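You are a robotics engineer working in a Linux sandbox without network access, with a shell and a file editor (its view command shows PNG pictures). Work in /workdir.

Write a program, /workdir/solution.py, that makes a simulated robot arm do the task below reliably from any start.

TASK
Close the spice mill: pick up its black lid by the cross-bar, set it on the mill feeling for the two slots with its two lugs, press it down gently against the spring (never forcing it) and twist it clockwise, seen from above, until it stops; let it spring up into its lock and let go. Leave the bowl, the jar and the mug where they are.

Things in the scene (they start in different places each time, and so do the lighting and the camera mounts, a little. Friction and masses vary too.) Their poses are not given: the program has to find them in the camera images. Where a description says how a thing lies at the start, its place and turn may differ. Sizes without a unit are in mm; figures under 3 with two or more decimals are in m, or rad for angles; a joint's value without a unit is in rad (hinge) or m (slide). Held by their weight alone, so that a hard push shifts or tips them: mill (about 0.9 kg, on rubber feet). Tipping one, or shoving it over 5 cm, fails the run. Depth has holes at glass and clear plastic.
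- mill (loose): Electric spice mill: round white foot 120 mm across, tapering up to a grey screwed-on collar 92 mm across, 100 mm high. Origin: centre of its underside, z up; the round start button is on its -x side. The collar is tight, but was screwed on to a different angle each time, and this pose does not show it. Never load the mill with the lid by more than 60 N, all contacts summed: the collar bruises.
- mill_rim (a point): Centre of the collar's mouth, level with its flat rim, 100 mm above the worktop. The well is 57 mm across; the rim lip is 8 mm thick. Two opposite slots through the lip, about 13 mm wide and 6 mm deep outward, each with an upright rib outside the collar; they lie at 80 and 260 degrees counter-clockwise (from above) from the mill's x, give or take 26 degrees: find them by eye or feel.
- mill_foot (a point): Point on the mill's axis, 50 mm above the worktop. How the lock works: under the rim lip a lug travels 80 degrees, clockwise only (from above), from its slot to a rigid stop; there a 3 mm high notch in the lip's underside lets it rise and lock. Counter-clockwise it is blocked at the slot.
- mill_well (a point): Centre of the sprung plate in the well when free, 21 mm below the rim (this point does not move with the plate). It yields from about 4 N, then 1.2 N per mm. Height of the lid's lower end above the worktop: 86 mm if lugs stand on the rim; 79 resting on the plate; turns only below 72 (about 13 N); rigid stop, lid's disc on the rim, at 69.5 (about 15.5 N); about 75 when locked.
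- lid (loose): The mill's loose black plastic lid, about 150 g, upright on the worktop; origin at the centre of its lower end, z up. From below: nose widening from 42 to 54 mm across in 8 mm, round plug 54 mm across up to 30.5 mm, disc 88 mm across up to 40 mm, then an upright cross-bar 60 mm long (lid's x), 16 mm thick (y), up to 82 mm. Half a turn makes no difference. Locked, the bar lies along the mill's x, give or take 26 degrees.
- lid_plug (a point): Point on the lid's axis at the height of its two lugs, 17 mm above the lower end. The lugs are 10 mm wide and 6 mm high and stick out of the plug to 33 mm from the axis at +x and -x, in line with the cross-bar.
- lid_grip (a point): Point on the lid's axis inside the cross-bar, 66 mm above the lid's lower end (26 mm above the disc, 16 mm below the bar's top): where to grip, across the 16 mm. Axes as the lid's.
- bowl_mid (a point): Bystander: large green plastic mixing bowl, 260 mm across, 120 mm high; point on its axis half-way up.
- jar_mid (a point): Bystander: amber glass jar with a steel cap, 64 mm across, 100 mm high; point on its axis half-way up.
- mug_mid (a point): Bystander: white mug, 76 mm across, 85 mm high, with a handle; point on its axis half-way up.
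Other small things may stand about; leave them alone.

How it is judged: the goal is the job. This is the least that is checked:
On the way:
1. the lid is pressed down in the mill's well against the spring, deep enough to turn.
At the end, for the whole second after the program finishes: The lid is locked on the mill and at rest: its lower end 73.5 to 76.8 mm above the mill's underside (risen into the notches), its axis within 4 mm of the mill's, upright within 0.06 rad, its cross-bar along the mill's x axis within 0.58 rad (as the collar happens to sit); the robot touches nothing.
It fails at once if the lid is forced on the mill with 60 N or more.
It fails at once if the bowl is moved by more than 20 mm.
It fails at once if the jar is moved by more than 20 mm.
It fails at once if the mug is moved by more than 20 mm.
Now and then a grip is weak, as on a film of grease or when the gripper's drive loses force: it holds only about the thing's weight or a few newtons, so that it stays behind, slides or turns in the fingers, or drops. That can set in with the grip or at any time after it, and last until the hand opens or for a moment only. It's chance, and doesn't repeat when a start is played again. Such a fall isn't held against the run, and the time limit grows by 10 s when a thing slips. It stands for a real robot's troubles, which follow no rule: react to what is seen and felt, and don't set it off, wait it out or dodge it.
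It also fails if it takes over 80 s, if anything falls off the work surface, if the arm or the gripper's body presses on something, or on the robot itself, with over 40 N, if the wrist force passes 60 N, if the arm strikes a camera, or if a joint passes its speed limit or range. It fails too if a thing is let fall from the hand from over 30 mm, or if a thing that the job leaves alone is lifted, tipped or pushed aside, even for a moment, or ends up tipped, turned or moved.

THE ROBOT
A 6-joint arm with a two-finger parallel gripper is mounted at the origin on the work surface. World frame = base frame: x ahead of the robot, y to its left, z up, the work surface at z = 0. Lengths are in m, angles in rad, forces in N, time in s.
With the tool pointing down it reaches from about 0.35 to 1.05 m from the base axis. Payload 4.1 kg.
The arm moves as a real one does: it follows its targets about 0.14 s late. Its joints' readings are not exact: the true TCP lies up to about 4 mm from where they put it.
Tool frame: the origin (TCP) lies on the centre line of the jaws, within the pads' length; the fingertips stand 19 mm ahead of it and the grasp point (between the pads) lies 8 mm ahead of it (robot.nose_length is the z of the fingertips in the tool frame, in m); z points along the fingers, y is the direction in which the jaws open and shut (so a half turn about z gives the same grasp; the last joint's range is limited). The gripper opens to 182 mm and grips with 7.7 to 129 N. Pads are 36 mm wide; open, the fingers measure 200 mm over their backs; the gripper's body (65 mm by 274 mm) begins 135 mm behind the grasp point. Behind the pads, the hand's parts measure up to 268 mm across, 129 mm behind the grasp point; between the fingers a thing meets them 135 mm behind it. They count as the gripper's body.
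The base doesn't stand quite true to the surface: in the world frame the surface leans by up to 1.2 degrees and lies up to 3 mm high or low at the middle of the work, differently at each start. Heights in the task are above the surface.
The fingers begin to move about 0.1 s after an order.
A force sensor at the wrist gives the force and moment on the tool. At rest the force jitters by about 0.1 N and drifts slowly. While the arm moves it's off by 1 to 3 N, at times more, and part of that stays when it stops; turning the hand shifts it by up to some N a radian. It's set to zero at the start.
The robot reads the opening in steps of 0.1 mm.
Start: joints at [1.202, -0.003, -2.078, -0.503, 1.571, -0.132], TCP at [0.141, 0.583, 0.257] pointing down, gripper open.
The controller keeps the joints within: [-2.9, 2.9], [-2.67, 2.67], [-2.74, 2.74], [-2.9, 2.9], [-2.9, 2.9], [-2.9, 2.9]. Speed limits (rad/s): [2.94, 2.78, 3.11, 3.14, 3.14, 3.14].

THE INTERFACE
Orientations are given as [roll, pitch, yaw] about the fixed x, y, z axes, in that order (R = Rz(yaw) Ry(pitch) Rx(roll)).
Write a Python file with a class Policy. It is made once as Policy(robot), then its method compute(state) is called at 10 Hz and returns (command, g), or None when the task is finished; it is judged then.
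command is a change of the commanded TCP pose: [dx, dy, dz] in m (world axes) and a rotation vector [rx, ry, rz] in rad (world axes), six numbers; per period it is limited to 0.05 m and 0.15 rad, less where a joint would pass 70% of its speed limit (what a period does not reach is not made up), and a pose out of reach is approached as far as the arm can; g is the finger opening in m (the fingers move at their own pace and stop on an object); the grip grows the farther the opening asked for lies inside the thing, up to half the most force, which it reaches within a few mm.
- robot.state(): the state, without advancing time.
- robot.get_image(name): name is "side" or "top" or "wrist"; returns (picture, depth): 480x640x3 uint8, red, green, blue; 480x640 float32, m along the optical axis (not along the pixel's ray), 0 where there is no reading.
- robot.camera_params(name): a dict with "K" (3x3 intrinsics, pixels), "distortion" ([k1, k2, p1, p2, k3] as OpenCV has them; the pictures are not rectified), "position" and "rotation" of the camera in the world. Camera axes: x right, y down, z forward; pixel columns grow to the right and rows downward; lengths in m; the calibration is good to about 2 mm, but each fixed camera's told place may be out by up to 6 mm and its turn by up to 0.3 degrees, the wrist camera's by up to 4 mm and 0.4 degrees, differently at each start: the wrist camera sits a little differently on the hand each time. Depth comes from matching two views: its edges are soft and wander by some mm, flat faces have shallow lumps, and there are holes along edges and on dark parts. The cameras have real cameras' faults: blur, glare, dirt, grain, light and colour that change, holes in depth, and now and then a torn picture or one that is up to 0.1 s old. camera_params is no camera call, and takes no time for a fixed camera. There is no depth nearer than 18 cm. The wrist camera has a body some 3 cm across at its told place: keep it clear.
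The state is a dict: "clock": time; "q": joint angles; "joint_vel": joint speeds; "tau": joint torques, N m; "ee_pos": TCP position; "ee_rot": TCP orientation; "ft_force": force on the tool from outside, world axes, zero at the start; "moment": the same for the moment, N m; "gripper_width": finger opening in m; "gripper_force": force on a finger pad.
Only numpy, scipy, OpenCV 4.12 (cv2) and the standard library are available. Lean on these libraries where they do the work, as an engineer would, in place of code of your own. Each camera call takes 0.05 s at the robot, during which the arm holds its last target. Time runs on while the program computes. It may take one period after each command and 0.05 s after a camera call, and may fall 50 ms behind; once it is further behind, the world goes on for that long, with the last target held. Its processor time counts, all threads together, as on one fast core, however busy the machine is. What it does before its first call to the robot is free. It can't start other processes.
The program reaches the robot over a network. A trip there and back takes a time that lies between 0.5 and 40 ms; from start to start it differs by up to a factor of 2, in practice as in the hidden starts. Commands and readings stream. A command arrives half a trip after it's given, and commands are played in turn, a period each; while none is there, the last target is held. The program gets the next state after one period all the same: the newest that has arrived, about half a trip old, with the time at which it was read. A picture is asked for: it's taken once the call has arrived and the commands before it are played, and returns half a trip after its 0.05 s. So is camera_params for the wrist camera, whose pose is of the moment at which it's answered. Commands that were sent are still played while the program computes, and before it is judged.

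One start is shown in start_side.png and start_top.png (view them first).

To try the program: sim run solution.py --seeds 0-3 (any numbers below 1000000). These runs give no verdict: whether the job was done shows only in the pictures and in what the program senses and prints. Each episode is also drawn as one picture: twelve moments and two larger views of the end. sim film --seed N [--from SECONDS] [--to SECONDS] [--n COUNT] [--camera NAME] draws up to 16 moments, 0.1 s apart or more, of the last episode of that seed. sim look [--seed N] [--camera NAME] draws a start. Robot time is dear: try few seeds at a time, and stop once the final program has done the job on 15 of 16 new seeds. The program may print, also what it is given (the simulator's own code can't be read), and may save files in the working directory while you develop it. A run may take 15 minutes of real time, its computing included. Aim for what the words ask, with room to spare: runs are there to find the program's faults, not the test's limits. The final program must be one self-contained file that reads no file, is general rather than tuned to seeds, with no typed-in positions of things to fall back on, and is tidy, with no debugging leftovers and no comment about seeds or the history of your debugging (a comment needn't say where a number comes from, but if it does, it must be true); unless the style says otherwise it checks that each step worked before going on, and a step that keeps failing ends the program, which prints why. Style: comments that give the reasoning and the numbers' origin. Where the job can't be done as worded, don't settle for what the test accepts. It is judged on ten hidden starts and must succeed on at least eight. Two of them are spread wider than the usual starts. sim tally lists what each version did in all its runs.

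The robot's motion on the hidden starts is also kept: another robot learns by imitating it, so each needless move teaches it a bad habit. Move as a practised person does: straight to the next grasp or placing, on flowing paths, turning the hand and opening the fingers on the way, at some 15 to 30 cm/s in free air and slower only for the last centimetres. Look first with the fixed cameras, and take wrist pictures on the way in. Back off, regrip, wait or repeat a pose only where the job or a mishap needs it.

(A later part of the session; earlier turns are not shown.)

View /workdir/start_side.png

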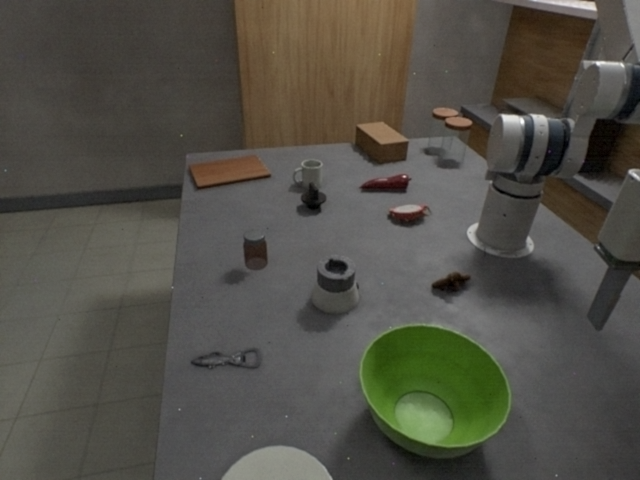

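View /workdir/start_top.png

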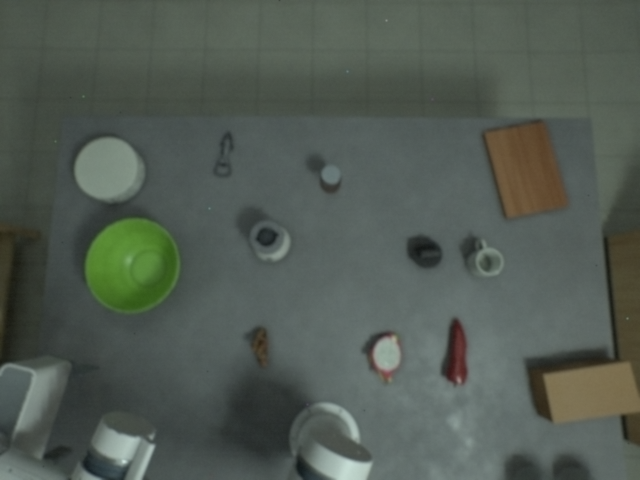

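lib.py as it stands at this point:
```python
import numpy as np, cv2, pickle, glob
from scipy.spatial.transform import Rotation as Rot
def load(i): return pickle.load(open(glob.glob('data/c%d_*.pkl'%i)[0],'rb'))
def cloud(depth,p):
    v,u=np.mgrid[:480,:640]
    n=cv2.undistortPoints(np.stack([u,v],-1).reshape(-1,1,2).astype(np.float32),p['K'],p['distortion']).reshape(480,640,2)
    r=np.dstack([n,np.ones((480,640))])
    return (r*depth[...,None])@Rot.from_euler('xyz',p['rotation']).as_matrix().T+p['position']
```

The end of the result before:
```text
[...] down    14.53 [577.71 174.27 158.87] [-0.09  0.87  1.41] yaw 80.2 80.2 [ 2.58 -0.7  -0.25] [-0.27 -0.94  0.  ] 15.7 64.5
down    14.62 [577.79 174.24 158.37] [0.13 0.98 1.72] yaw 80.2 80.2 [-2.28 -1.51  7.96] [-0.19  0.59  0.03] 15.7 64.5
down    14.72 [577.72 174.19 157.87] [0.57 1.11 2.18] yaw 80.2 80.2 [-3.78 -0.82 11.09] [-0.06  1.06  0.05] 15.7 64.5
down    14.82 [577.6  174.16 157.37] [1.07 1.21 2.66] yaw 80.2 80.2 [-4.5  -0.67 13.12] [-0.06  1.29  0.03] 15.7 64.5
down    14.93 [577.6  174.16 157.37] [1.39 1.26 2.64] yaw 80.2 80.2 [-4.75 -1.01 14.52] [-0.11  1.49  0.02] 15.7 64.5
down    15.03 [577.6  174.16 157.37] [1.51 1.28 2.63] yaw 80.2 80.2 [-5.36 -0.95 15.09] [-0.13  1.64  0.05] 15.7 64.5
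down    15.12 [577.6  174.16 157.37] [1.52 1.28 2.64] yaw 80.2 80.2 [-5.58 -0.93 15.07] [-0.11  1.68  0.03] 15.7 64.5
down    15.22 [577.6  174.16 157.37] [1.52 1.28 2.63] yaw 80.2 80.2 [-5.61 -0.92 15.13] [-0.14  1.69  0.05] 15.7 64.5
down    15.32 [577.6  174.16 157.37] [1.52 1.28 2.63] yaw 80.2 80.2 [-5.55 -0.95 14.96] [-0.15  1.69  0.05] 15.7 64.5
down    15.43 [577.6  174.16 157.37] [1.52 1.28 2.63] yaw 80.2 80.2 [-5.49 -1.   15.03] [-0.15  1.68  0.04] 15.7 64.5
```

```bash
cd /workdir; python3 -c "
from lib import *
log,pics=pickle.load(open('ex/e0.pkl','rb'))
w=[p for p in pics if p[1]=='wrist'][1:]
ims=[p[2][0][:340,:,::-1] for p in w]
ims+= [ims[0]*0]*(18-len(ims))
cv2.imwrite('a.png',np.vstack([np.hstack(ims[k*3:k*3+3]) for k in range(6)]))
o=[]
for i in [4,8,15]:
  p=w[i];P=cloud(p[2][1],p[3]);h=cv2.applyColorMap(np.clip((P[...,2]+.02)/.15*255,0,255).astype(np.uint8),cv2.COLORMAP_JET);h[p[2][1]==0]=0
  o.append(cv2.resize(np.vstack([p[2][0][100:340,160:480,::-1],h[100:340,160:480]]),None,fx=2,fy=2))
cv2.imwrite('b.png',np.hstack(o))
for p in w:
  s=p[6];R=Rot.from_euler('xyz',s['ee_rot']);print((R.inv().apply(p[3]['position']-s['ee_pos'])*1e3).round(1),(R.inv()*Rot.from_euler('xyz',p[3]['rotation'])).as_euler('xyz',degrees=True).round(2))
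"
```

View /workdir/a.png

View /workdir/b.png

```text
[  68.8   -9.6 -225.3] [-1.105e+01  7.000e-02  8.998e+01]
[  68.8   -9.6 -225.3] [-1.106e+01  7.000e-02  8.998e+01]
[  68.8   -9.6 -225.3] [-1.106e+01  7.000e-02  8.998e+01]
[  68.8   -9.6 -225.3] [-1.106e+01  7.000e-02  8.998e+01]
[  68.8   -9.6 -225.3] [-1.106e+01  7.000e-02  8.998e+01]
[  68.8   -9.6 -225.3] [-1.105e+01  7.000e-02  8.998e+01]
[  68.8   -9.6 -225.3] [-1.106e+01  7.000e-02  8.998e+01]
[  68.8   -9.6 -225.3] [-1.106e+01  7.000e-02  8.998e+01]
[  68.8   -9.6 -225.3] [-1.106e+01  7.000e-02  8.998e+01]
[  68.8   -9.6 -225.3] [-1.106e+01  7.000e-02  8.998e+01]
[  68.8   -9.6 -225.3] [-1.105e+01  7.000e-02  8.998e+01]
[  68.8   -9.6 -225.3] [-1.106e+01  7.000e-02  8.998e+01]
[  68.8   -9.6 -225.3] [-1.106e+01  7.000e-02  8.998e+01]
[  68.    -9.2 -225.3] [-1.106e+01  7.000e-02  8.974e+01]
[  68.8   -9.6 -225.3] [-1.106e+01  7.000e-02  8.998e+01]
[  68.8   -9.6 -225.3] [-1.105e+01  7.000e-02  8.998e+01]
[  68.8   -9.6 -225.3] [-1.106e+01  7.000e-02  8.998e+01]
[  68.8   -9.6 -225.3] [-1.106e+01  7.000e-02  8.998e+01]
```

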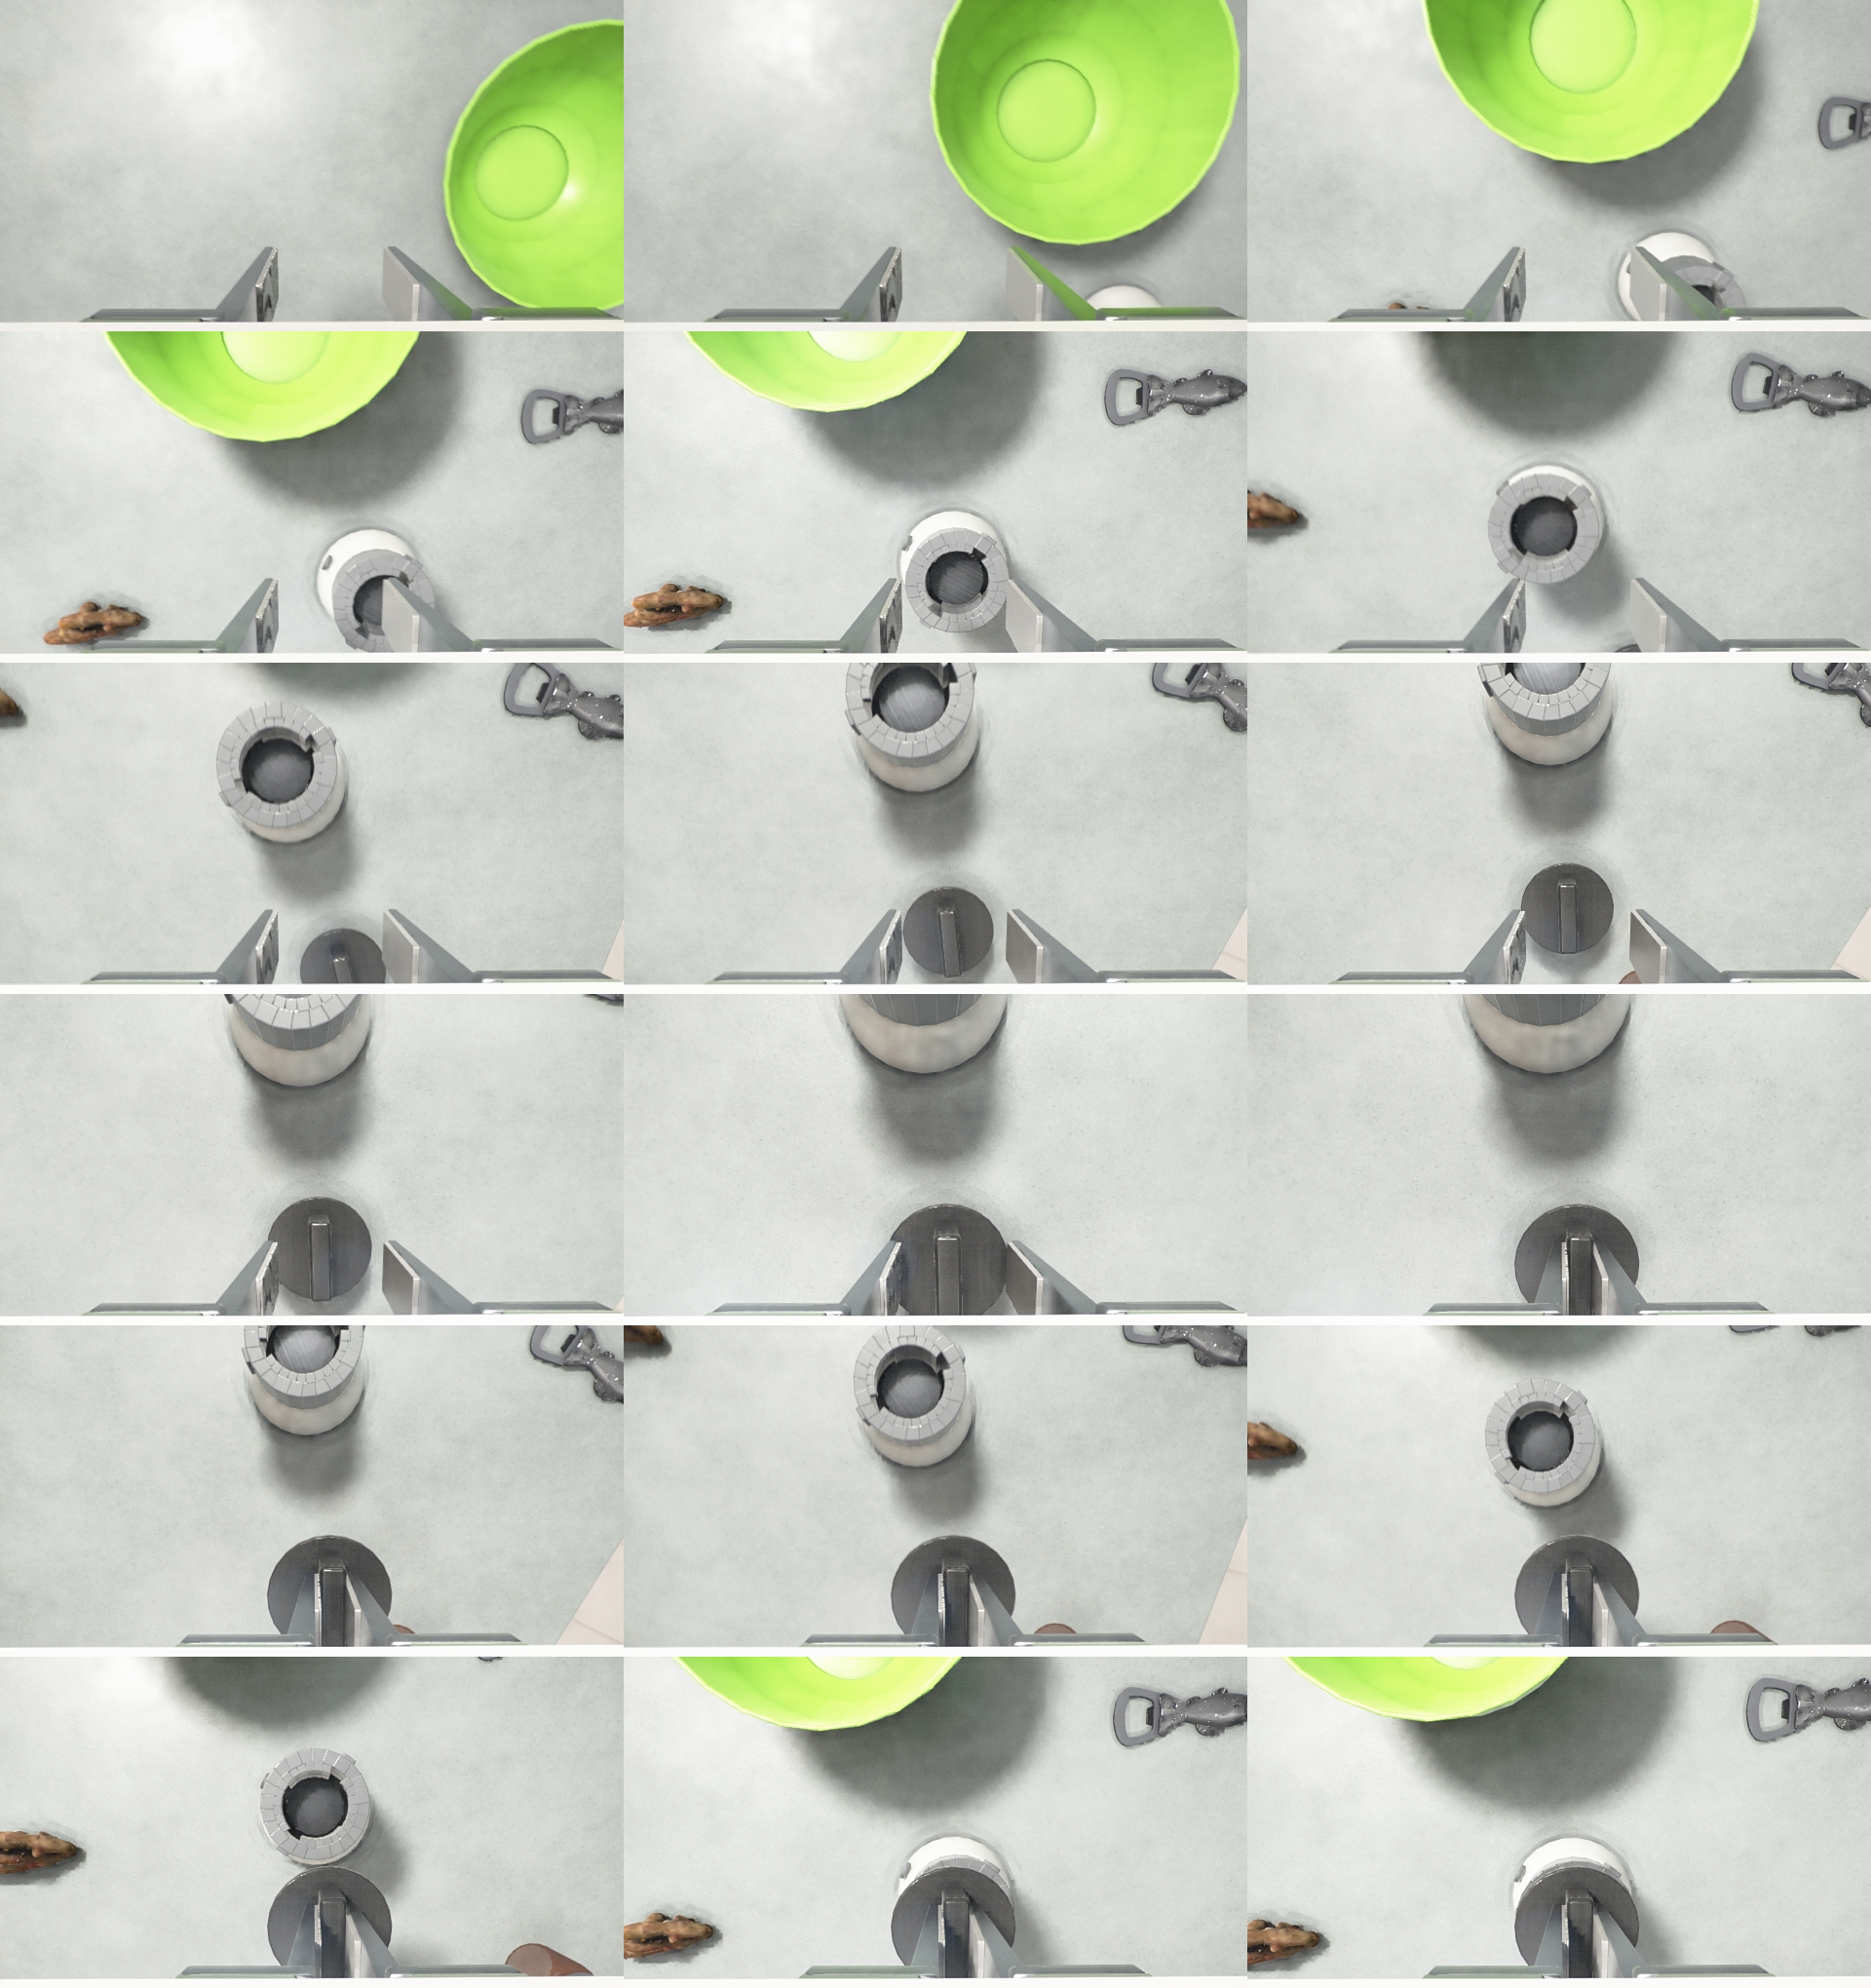

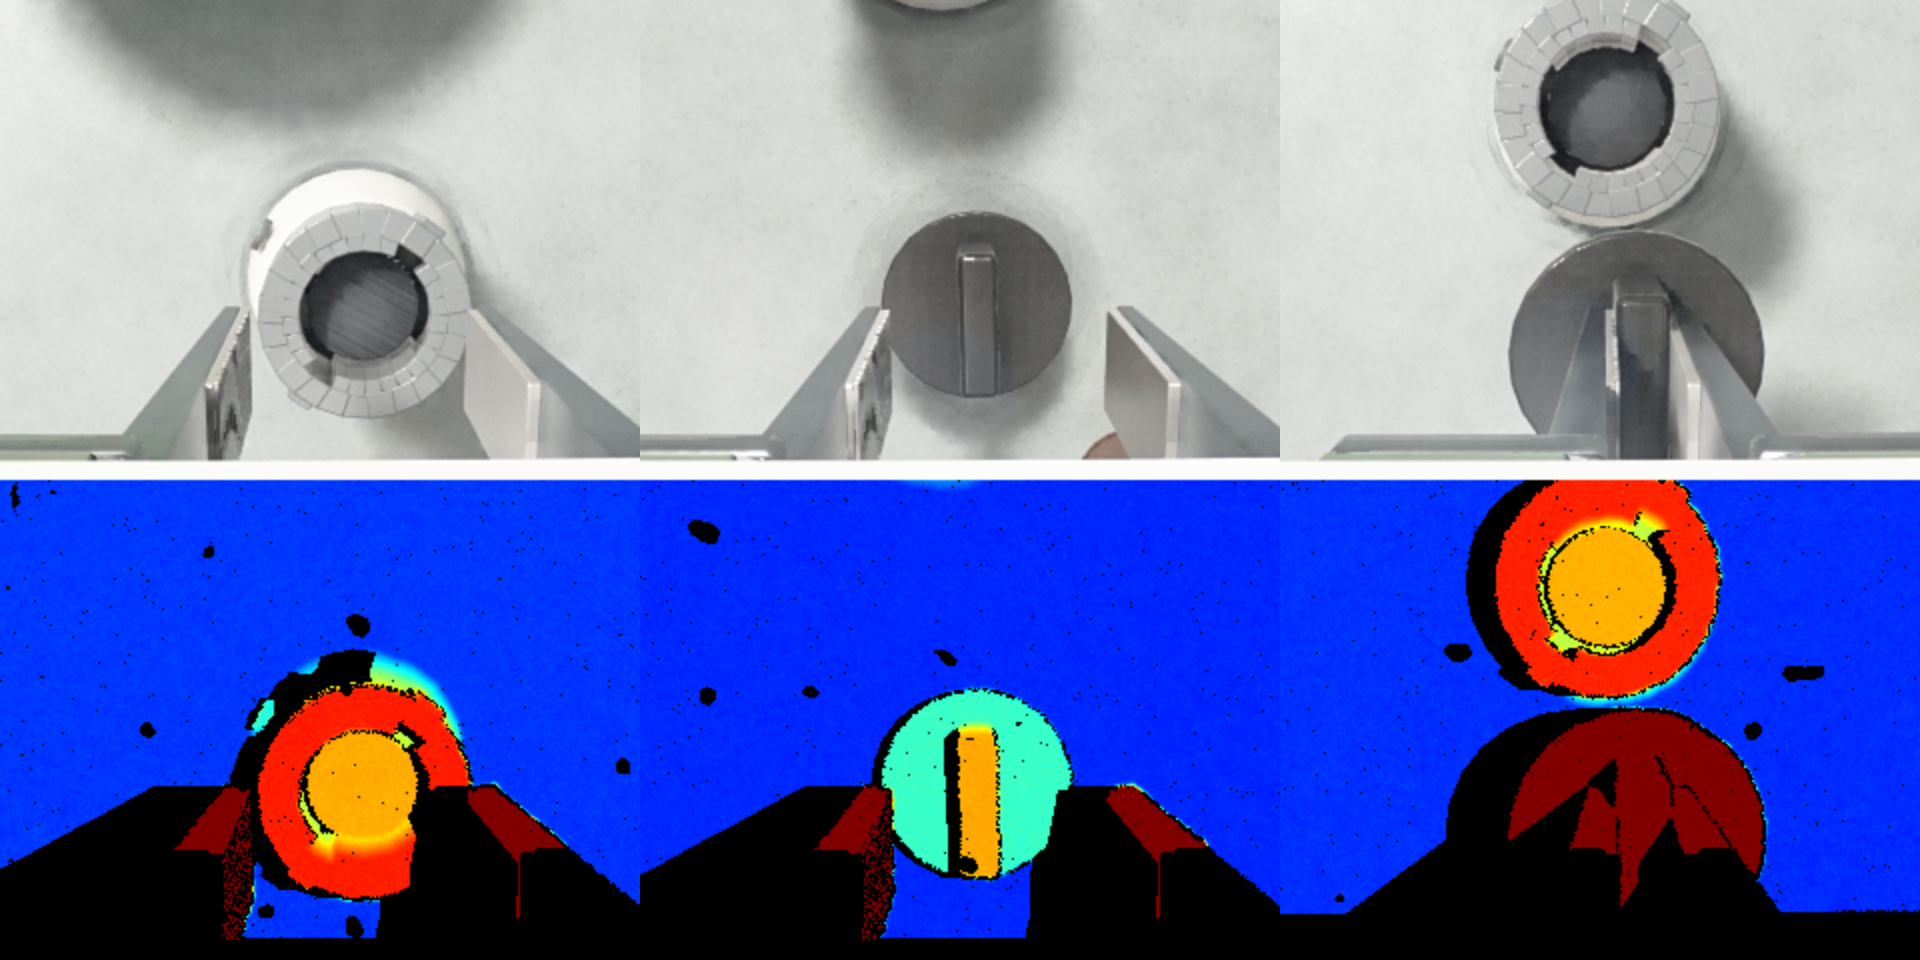

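```bash
cd /workdir; python3 -c "import scipy;print(scipy.__version__)"; cat > per.py <<'E'
import cv2
import numpy as np
from scipy.optimize import least_squares
from scipy.spatial.transform import Rotation
from scipy.special import expit
MM=1e-3
def pose(position=(0, 0, 0), turn=(0, 0, 0)):
    T = np.eye(4); T[:3, :3] = Rotation.from_rotvec(turn).as_matrix(); T[:3, 3] = position
    return T
def rpy_pose(position, rpy): return pose(position, Rotation.from_euler('xyz', rpy).as_rotvec())
inv=np.linalg.inv
def pixel_rays(p):
    px = np.mgrid[:480, :640][::-1].reshape(2, -1).T.astype(np.float32)
    xy = cv2.undistortPoints(px[:, None], p['K'], p['distortion'])[:, 0]
    return np.c_[xy, np.ones(len(xy), np.float32)]
class View:
    def __init__(s, pic, depth, rays, cam):
        ok = depth.ravel() > 0
        s.rays, s.depth, s.cam = rays[ok], depth.ravel()[ok], cam
        s.colour = pic.reshape(-1,3)[ok]
    def points(s, frame):
        T = (inv(frame) @ s.cam).astype(np.float32)
        return (s.rays * s.depth[:, None]) @ T[:3, :3].T + T[:3, 3]
    def through(s, frame, radius):
        T = (inv(frame) @ s.cam).astype(np.float32)
        d = s.rays @ T[:3, :3].T
        xy = T[:2, 3] - d[:, :2] * (T[2, 3] / d[:, 2:])
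        k = (xy**2).sum(1) < radius**2
        return xy[k], T[2, 3] + d[k, 2] * s.depth[k]
def box(xy, a, b): return np.maximum(abs(xy[:,0])-a, abs(xy[:,1])-b)
def ring(xy):
    r=np.hypot(*xy.T); return np.maximum(r-.046,.0285-r)
def rim(xy):
    r=np.hypot(*xy.T)
    return np.maximum(np.minimum(r-.046,box(xy,.049,.0065)),-np.minimum(r-.0285,box(xy,.0345,.0065)))
def local(xy,p):
    c,s=np.cos(p[2]),np.sin(p[2]); return (xy-p[:2])@np.array([[c,-s],[s,c]])
def fit(shape,xy,on,p0,soft):
    r=least_squares(lambda p:expit(-shape(local(xy,p))/soft)-on,p0,x_scale=[1e-3,1e-3,.03],max_nfev=15,method='trf',xtol=1e-4,ftol=1e-4)
    return r.x,r.fun
def plane(P):
    c=np.array([0,0,np.median(P[:,2])]);A=np.c_[P[:,:2],np.ones(len(P))]
    for t in [.025,.012,.006,.004]:
        k=abs(A@c-P[:,2])<t; c=np.linalg.lstsq(A[k],P[k,2],rcond=None)[0]
    return c
def mill(view,F,tol,soft):
    xy,h=view.through(F,.06)
    k=abs(h)<.012
    if k.sum()<100: return None
    F=F@pose([0,0,np.median(h[k])])
    xy,h=view.through(F,.075); k=h<.01; xy,h=xy[k],h[k]; on=(h>-tol)*1.
    p=np.zeros(3)
    for s in (.004,soft): p,_=fit(ring,xy,on,p,s)
    k=abs(ring(xy-p[:2]))<.008; xy,on=xy[k],on[k]
    A=np.radians(np.arange(0,180,3)); c=np.array([((expit(-rim(local(xy,np.r_[p[:2],a]))/soft)-on)**2).sum() for a in A])
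    p[2]=A[c.argmin()]
    p,res=fit(rim,xy,on,p,soft)
    return F@pose([*p[:2],0],[0,0,p[2]]),np.degrees(p[2]),(res**2).mean(),(np.median(c)-c.min()),np.median(c)-c[abs((A-p[2]+np.pi/2)%np.pi-np.pi/2)>.4].min(),on.sum()
E
cat > t.py <<'E'
from per import *
import pickle,time
from lib import load
np.set_printoptions(precision=1,suppress=True)
log,pics=pickle.load(open('ex/e0.pkl','rb'))
c=[-0.00124444,0.0131953,0.00378702]; TB=pose([0,0,c[2]],[c[1],-c[0],0])
F=TB@pose([.577,.1735,.1]); ims=[]
for tag,n,a,p,t0,t1,t2 in pics:
    rays=pixel_rays(p); cam=rpy_pose(p['position'],p['rotation'])
    cams=[cam]
    if n=='wrist':
        M=inv(rpy_pose(t2['ee_pos'],t2['ee_rot']))@cam; cams=[cam,rpy_pose(t0['ee_pos'],t0['ee_rot'])@M]
    o=[]
    for cm in cams:
        t=time.time(); r=mill(View(*a,rays,cm),F,.005,.0007 if n=='wrist' else .0012)
        if r: o+=[r[0][:3,3]*1e3,np.array(r[1:]),'%.3f'%(time.time()-t)]
        if r and cm is cam and r[5]>300:
            g=np.mgrid[-60:60:.25,-60:60:.25].reshape(2,-1).T*1e-3; T=inv(cam)@r[0]; X=np.c_[g,0*g[:,0]]@T[:3,:3].T+T[:3,3]
            uv=cv2.projectPoints(X,np.zeros(3),np.zeros(3),p['K'],p['distortion'])[0].reshape(480,480,2).astype(np.float32)
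            im=cv2.remap(a[0][...,::-1].copy(),uv,None,1); im[abs(rim(g)).reshape(480,480)<.00015]=(0,0,255); ims.append(im)
    print(tag,n,*o)
ims=(ims+[ims[0]*0]*12)[:12]
cv2.imwrite('a.png',np.vstack([np.hstack(ims[k*4:k*4+4]) for k in range(3)]))
for i in range(10):
    d=load(i);o=[]
    m={0:(.578,.172),1:(.532,.089),2:(.615,-.147),3:(.551,.213),4:(.467,-.157),5:(.559,-.119),6:(.478,-.175),7:(.55,-.139),8:(.538,.191),9:(.455,-.132)}[i]
    for n in ['top','side']:
      p=d[n+'_p'];rays=pixel_rays(p)
      for a in d[n]:
        v=View(*a,rays,rpy_pose(p['position'],p['rotation']));P=v.points(np.eye(4));c=plane(P[(P[:,0]>.2)&(P[:,0]<.85)&(abs(P[:,1])<.6)][::7]);TB=pose([0,0,c[2]],[c[1],-c[0],0])
        r=mill(v,TB@pose([*m,.1]),.006,.0012); o+=[r[0][:2,3]*1e3,np.array([r[1],r[3],r[4]])]
    print(i,*o)
E
python3 t.py
```

View /workdir/a.png

```text
1.16.1
 wrist
 top [585.1 176.  102.8] [ 43.4   0.1  30.7   9.7 313. ] 0.045
 side [580.4 178.  100.1] [ 39.    0.1  14.7   2.6 466. ] 0.035
tomill wrist
tomill wrist
tomill wrist [591.9 160.3 106.2] [  42.6    0.    54.    32.1 1221. ] 0.037 [581.4 170.  107.5] [  42.5    0.    54.1   32.1 1221. ] 0.033
tomill wrist [590.2 161.5 106.2] [  43.3    0.   158.7   23.2 2798. ] 0.065 [582.1 169.  107.1] [  43.3    0.   158.8   23.3 2798. ] 0.053
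mill wrist [582.  169.  107.1] [  44.2    0.   254.5   52.3 3924. ] 0.065 [582. 169. 107.] [  44.2    0.   254.5   52.3 3924. ] 0.063
tolid wrist [586.4 159.  104.5] [  45.5    0.   332.1   15.7 5293. ] 0.080 [582.2 168.2 106.7] [  44.2    0.   330.9   14.8 5293. ] 0.084
tolid wrist [584.6 158.5 104.1] [  44.8    0.   449.6   45.6 6676. ] 0.086 [582.6 167.6 106. ] [  43.3    0.   444.6   38.3 6676. ] 0.088
tolid wrist [584.  160.2 104.2] [  44.6    0.   445.5   42.5 5249. ] 0.074 [583.1 167.5 105.7] [  43.5    0.   435.1   42.9 5251. ] 0.067
lid wrist [583.2 167.7 105.5] [  43.9    0.   240.5  102.2 3780. ] 0.054 [583.2 167.7 105.5] [  43.9    0.   240.5  102.2 3780. ] 0.055
lid wrist [583.2 167.7  97.6] [  12.4    0.    95.2   95.2 3295. ] 0.052 [583.5 167.7 105.5] [  17.1    0.    95.    95.  3301. ] 0.050
grip wrist [584.1 167.7  96.5] [ 41.    0.    0.1   0.1 554. ] 0.038 [584.1 167.7  96.5] [ -0.6   0.    0.1   0.1 554. ] 0.039
grip wrist [584.1 167.6  96.3] [ -1.9   0.    0.2   0.2 610. ] 0.041 [584.1 167.6  96.3] [-11.8   0.    0.2   0.2 610. ] 0.042
lift wrist [583.9 167.  109.6] [  43.9    0.   252.1   15.8 3802. ] 0.060 [583.1 167.1 105.5] [  43.9    0.   251.7   15.7 3797. ] 0.055
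lift wrist [581.6 172.7 105.7] [  41.8    0.   430.5   17.8 5911. ] 0.068 [582.8 166.2 105.6] [  43.7    0.   423.3   16.9 5910. ] 0.072
lift wrist [580.1 171.5 106.1] [  41.3    0.   430.9   24.3 5493. ] 0.076 [581.8 167.2 106. ] [  42.8    0.   428.7   24.6 5492. ] 0.085
pre wrist [581.2 168.2 106.3] [  43.3    0.   401.     6.5 5235. ] 0.076 [581.3 167.9 106.3] [  43.3    0.   401.1    6.5 5235. ] 0.085
pre wrist [581.9 169.1 106.7] [ 43.1   0.   27.2  15.4 673. ] 0.037 [581.8 169.1 106.6] [ 43.1   0.   27.2  15.4 673. ] 0.039
down wrist [578.1 170.6 106.3] [ 42.9   0.   38.7  24.2 445. ] 0.039 [578.1 170.6 106.3] [ 42.9   0.   38.7  24.2 445. ] 0.041
down side [576.5 176.7 102. ] [157.8   0.1   4.5   2.9 275. ] 0.031
0 [583.8 175.8] [42.6 26.9  6.3] [585.4 176.5] [43.7 34.6  6.7] [580.4 177.6] [33.3 14.3  2.5] [579.8 177.7] [38.3 12.1  2.8]
1 [536.8  92.1] [100.1  31.2   4.8] [538.2  92.3] [99.8 24.   7. ] [537.2 102. ] [76.1  4.5  4.4] [537.1 101.8] [98.7  7.1  2.5]
2 [ 620.4 -150.4] [119.5  15.4   8.1] [ 620.4 -149.7] [123.1  28.9   2.7] [ 624.9 -153.1] [36.   4.9  2.5] [ 625.3 -152.6] [116.4   4.4   2.1]
3 [555.2 215.8] [40.1 22.8  8.8] [554.6 216.3] [39.3 22.5  6.7] [559.4 226.4] [38.7 14.   2.3] [559.2 226.9] [34.6 12.6  2.7]
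4 [ 471.8 -161.6] [63.4 28.1 13.8] [ 471.9 -161. ] [63.9 30.1 15.8] [ 479.  -162.2] [67.5  5.   2.1] [ 478.9 -163.6] [68.6  6.3  2.6]
5 [ 564.5 -120.4] [75.2 24.   8. ] [ 565.7 -121.1] [73.8 25.   8.4] [ 566.8 -110.5] [75.7  5.6  3.4] [ 565.7 -112.2] [87.4  4.8  4. ]
6 [ 484.5 -182.5] [39.1 26.4  4.5] [ 485.2 -181.1] [35.6 23.   7.7] [ 489.9 -181.9] [41.6  4.3  2.2] [ 490.4 -183.7] [38.4  3.9  3.1]
7 [ 555.1 -143.4] [76.3 28.9  7.7] [ 555.6 -142.6] [78.  25.8 12.8] [ 554.9 -142.2] [66.7  5.8  5.5] [ 555.7 -141.2] [33.6  4.1  2.4]
8 [542.2 194.1] [69.4 18.6  3.8] [542.  194.7] [69.5 13.7  7.2] [546.5 199.1] [78.1 22.8  3.9] [546.  199.4] [74.4 26.4  4.4]
9 [ 461.3 -137.4] [74.9 28.7 14.8] [ 461.8 -136.7] [77.6 20.8  5.8] [ 458.5 -135.5] [78.4  7.1  3.4] [ 461.4 -135.5] [86.2  6.5  1.7]
```

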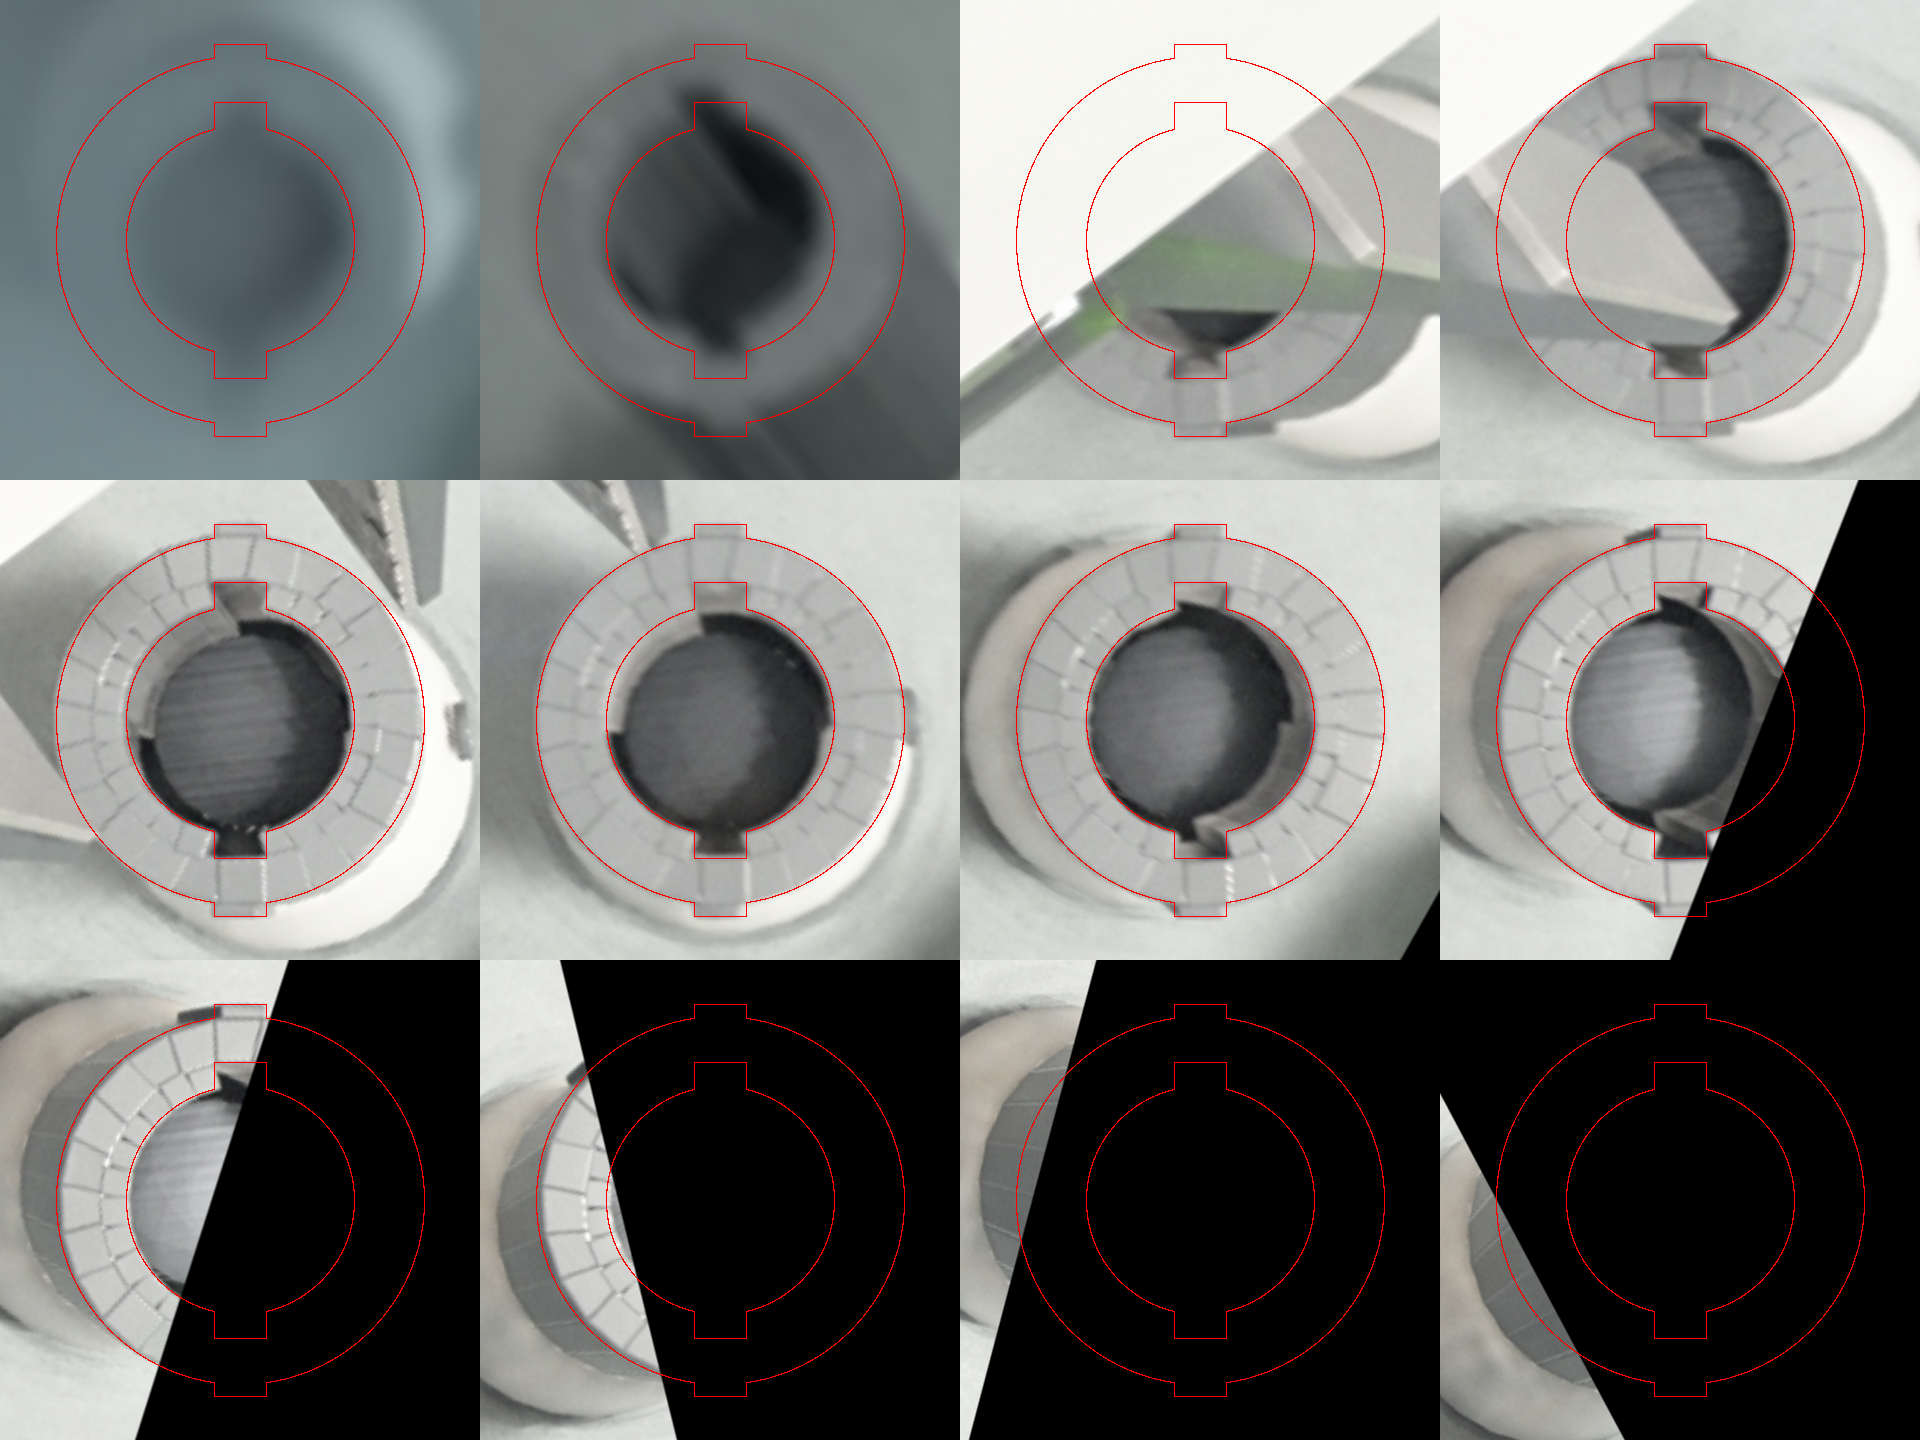

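```bash
cd /workdir; cat > t2.py <<'E'
from per import *
import pickle
from lib import load
np.set_printoptions(precision=1,suppress=True,linewidth=200)
def show(a,p,st):
    v=View(*a,pixel_rays(p),rpy_pose(p['position'],p['rotation'])); P=v.points(rpy_pose(st['ee_pos'],st['ee_rot']))*1e3
    return P
ims=[]
def plot(P,i,j,c=(0,0)):
    im=np.zeros((400,900,3),np.uint8); u=((P[:,i]-c[0])*4+450).astype(int); v=((P[:,j]-c[1])*4+200).astype(int); k=(u>=0)&(u<900)&(v>=0)&(v<400); im[::40]=60; im[:,10::40]=60; im[200]=im[:,450]=(0,0,200); im[v[k],u[k]]=255; return im
for i in range(10):
    d=load(i); P=show(d['wrist'][0],d['wrist_p'],d['st']); P=P[P[:,2]<30]
    if i==0: ims.append(np.hstack([plot(P,1,0),plot(P,1,2)]))
    o=[]
    for s in (-1,1):
        Q=P[(s*P[:,1]>94)&(s*P[:,1]<102)&(P[:,2]>-25)&(P[:,2]<10)]; o+=[len(Q),np.percentile(Q[:,0],[20,50,80])]
        Q=P[(s*P[:,1]>70)&(P[:,2]>-10)&(P[:,2]<10)]; o+=[np.percentile(Q[:,1],[5,95])]
    print(i,*o)
log,pics=pickle.load(open('ex/e0.pkl','rb'))
for i in (11,17):
    tag,n,a,p,t0,t1,t2=pics[i]; P=show(a,p,t2); P=P[P[:,2]<45]; ims.append(np.hstack([plot(P,1,0),plot(P,1,2)]))
cv2.imwrite('a.png',np.vstack(ims))
E
python3 t2.py
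```

View /workdir/a.png

```text
0 132 [15.  15.3 15.5] [-95.6 -89.8] 153 [15.1 15.5 15.8] [91.1 96.2]
1 131 [17.8 18.1 18.3] [-95.3 -90.6] 105 [17.5 17.8 18. ] [90.2 95. ]
2 660 [-0.3 10.4 15.6] [-98.6 -93.2] 34 [15.3 16.  16.4] [87.1 91.8]
3 129 [14.7 15.1 15.8] [-96.  -89.8] 157 [13.9 14.2 14.5] [91.  96.5]
4 138 [18.  18.3 18.5] [-95.7 -90.6] 122 [18.2 18.5 19. ] [90.1 95. ]
5 104 [17.  17.4 17.6] [-94.8 -89.6] 139 [17.2 17.5 17.9] [91.1 95.1]
6 97 [21.  21.2 21.7] [-94.5 -89.8] 163 [19.6 20.  20.4] [91.2 96.3]
7 197 [16.2 16.9 17.2] [-96.7 -91.4] 72 [15.9 16.6 17.1] [89.  93.8]
8 172 [16.7 17.1 17.4] [-96.4 -91.2] 63 [17.5 17.9 18.2] [89.  93.3]
9 66 [18.4 18.6 18.8] [-93.5 -88.7] 171 [17.8 18.2 18.5] [91.8 96.9]
```

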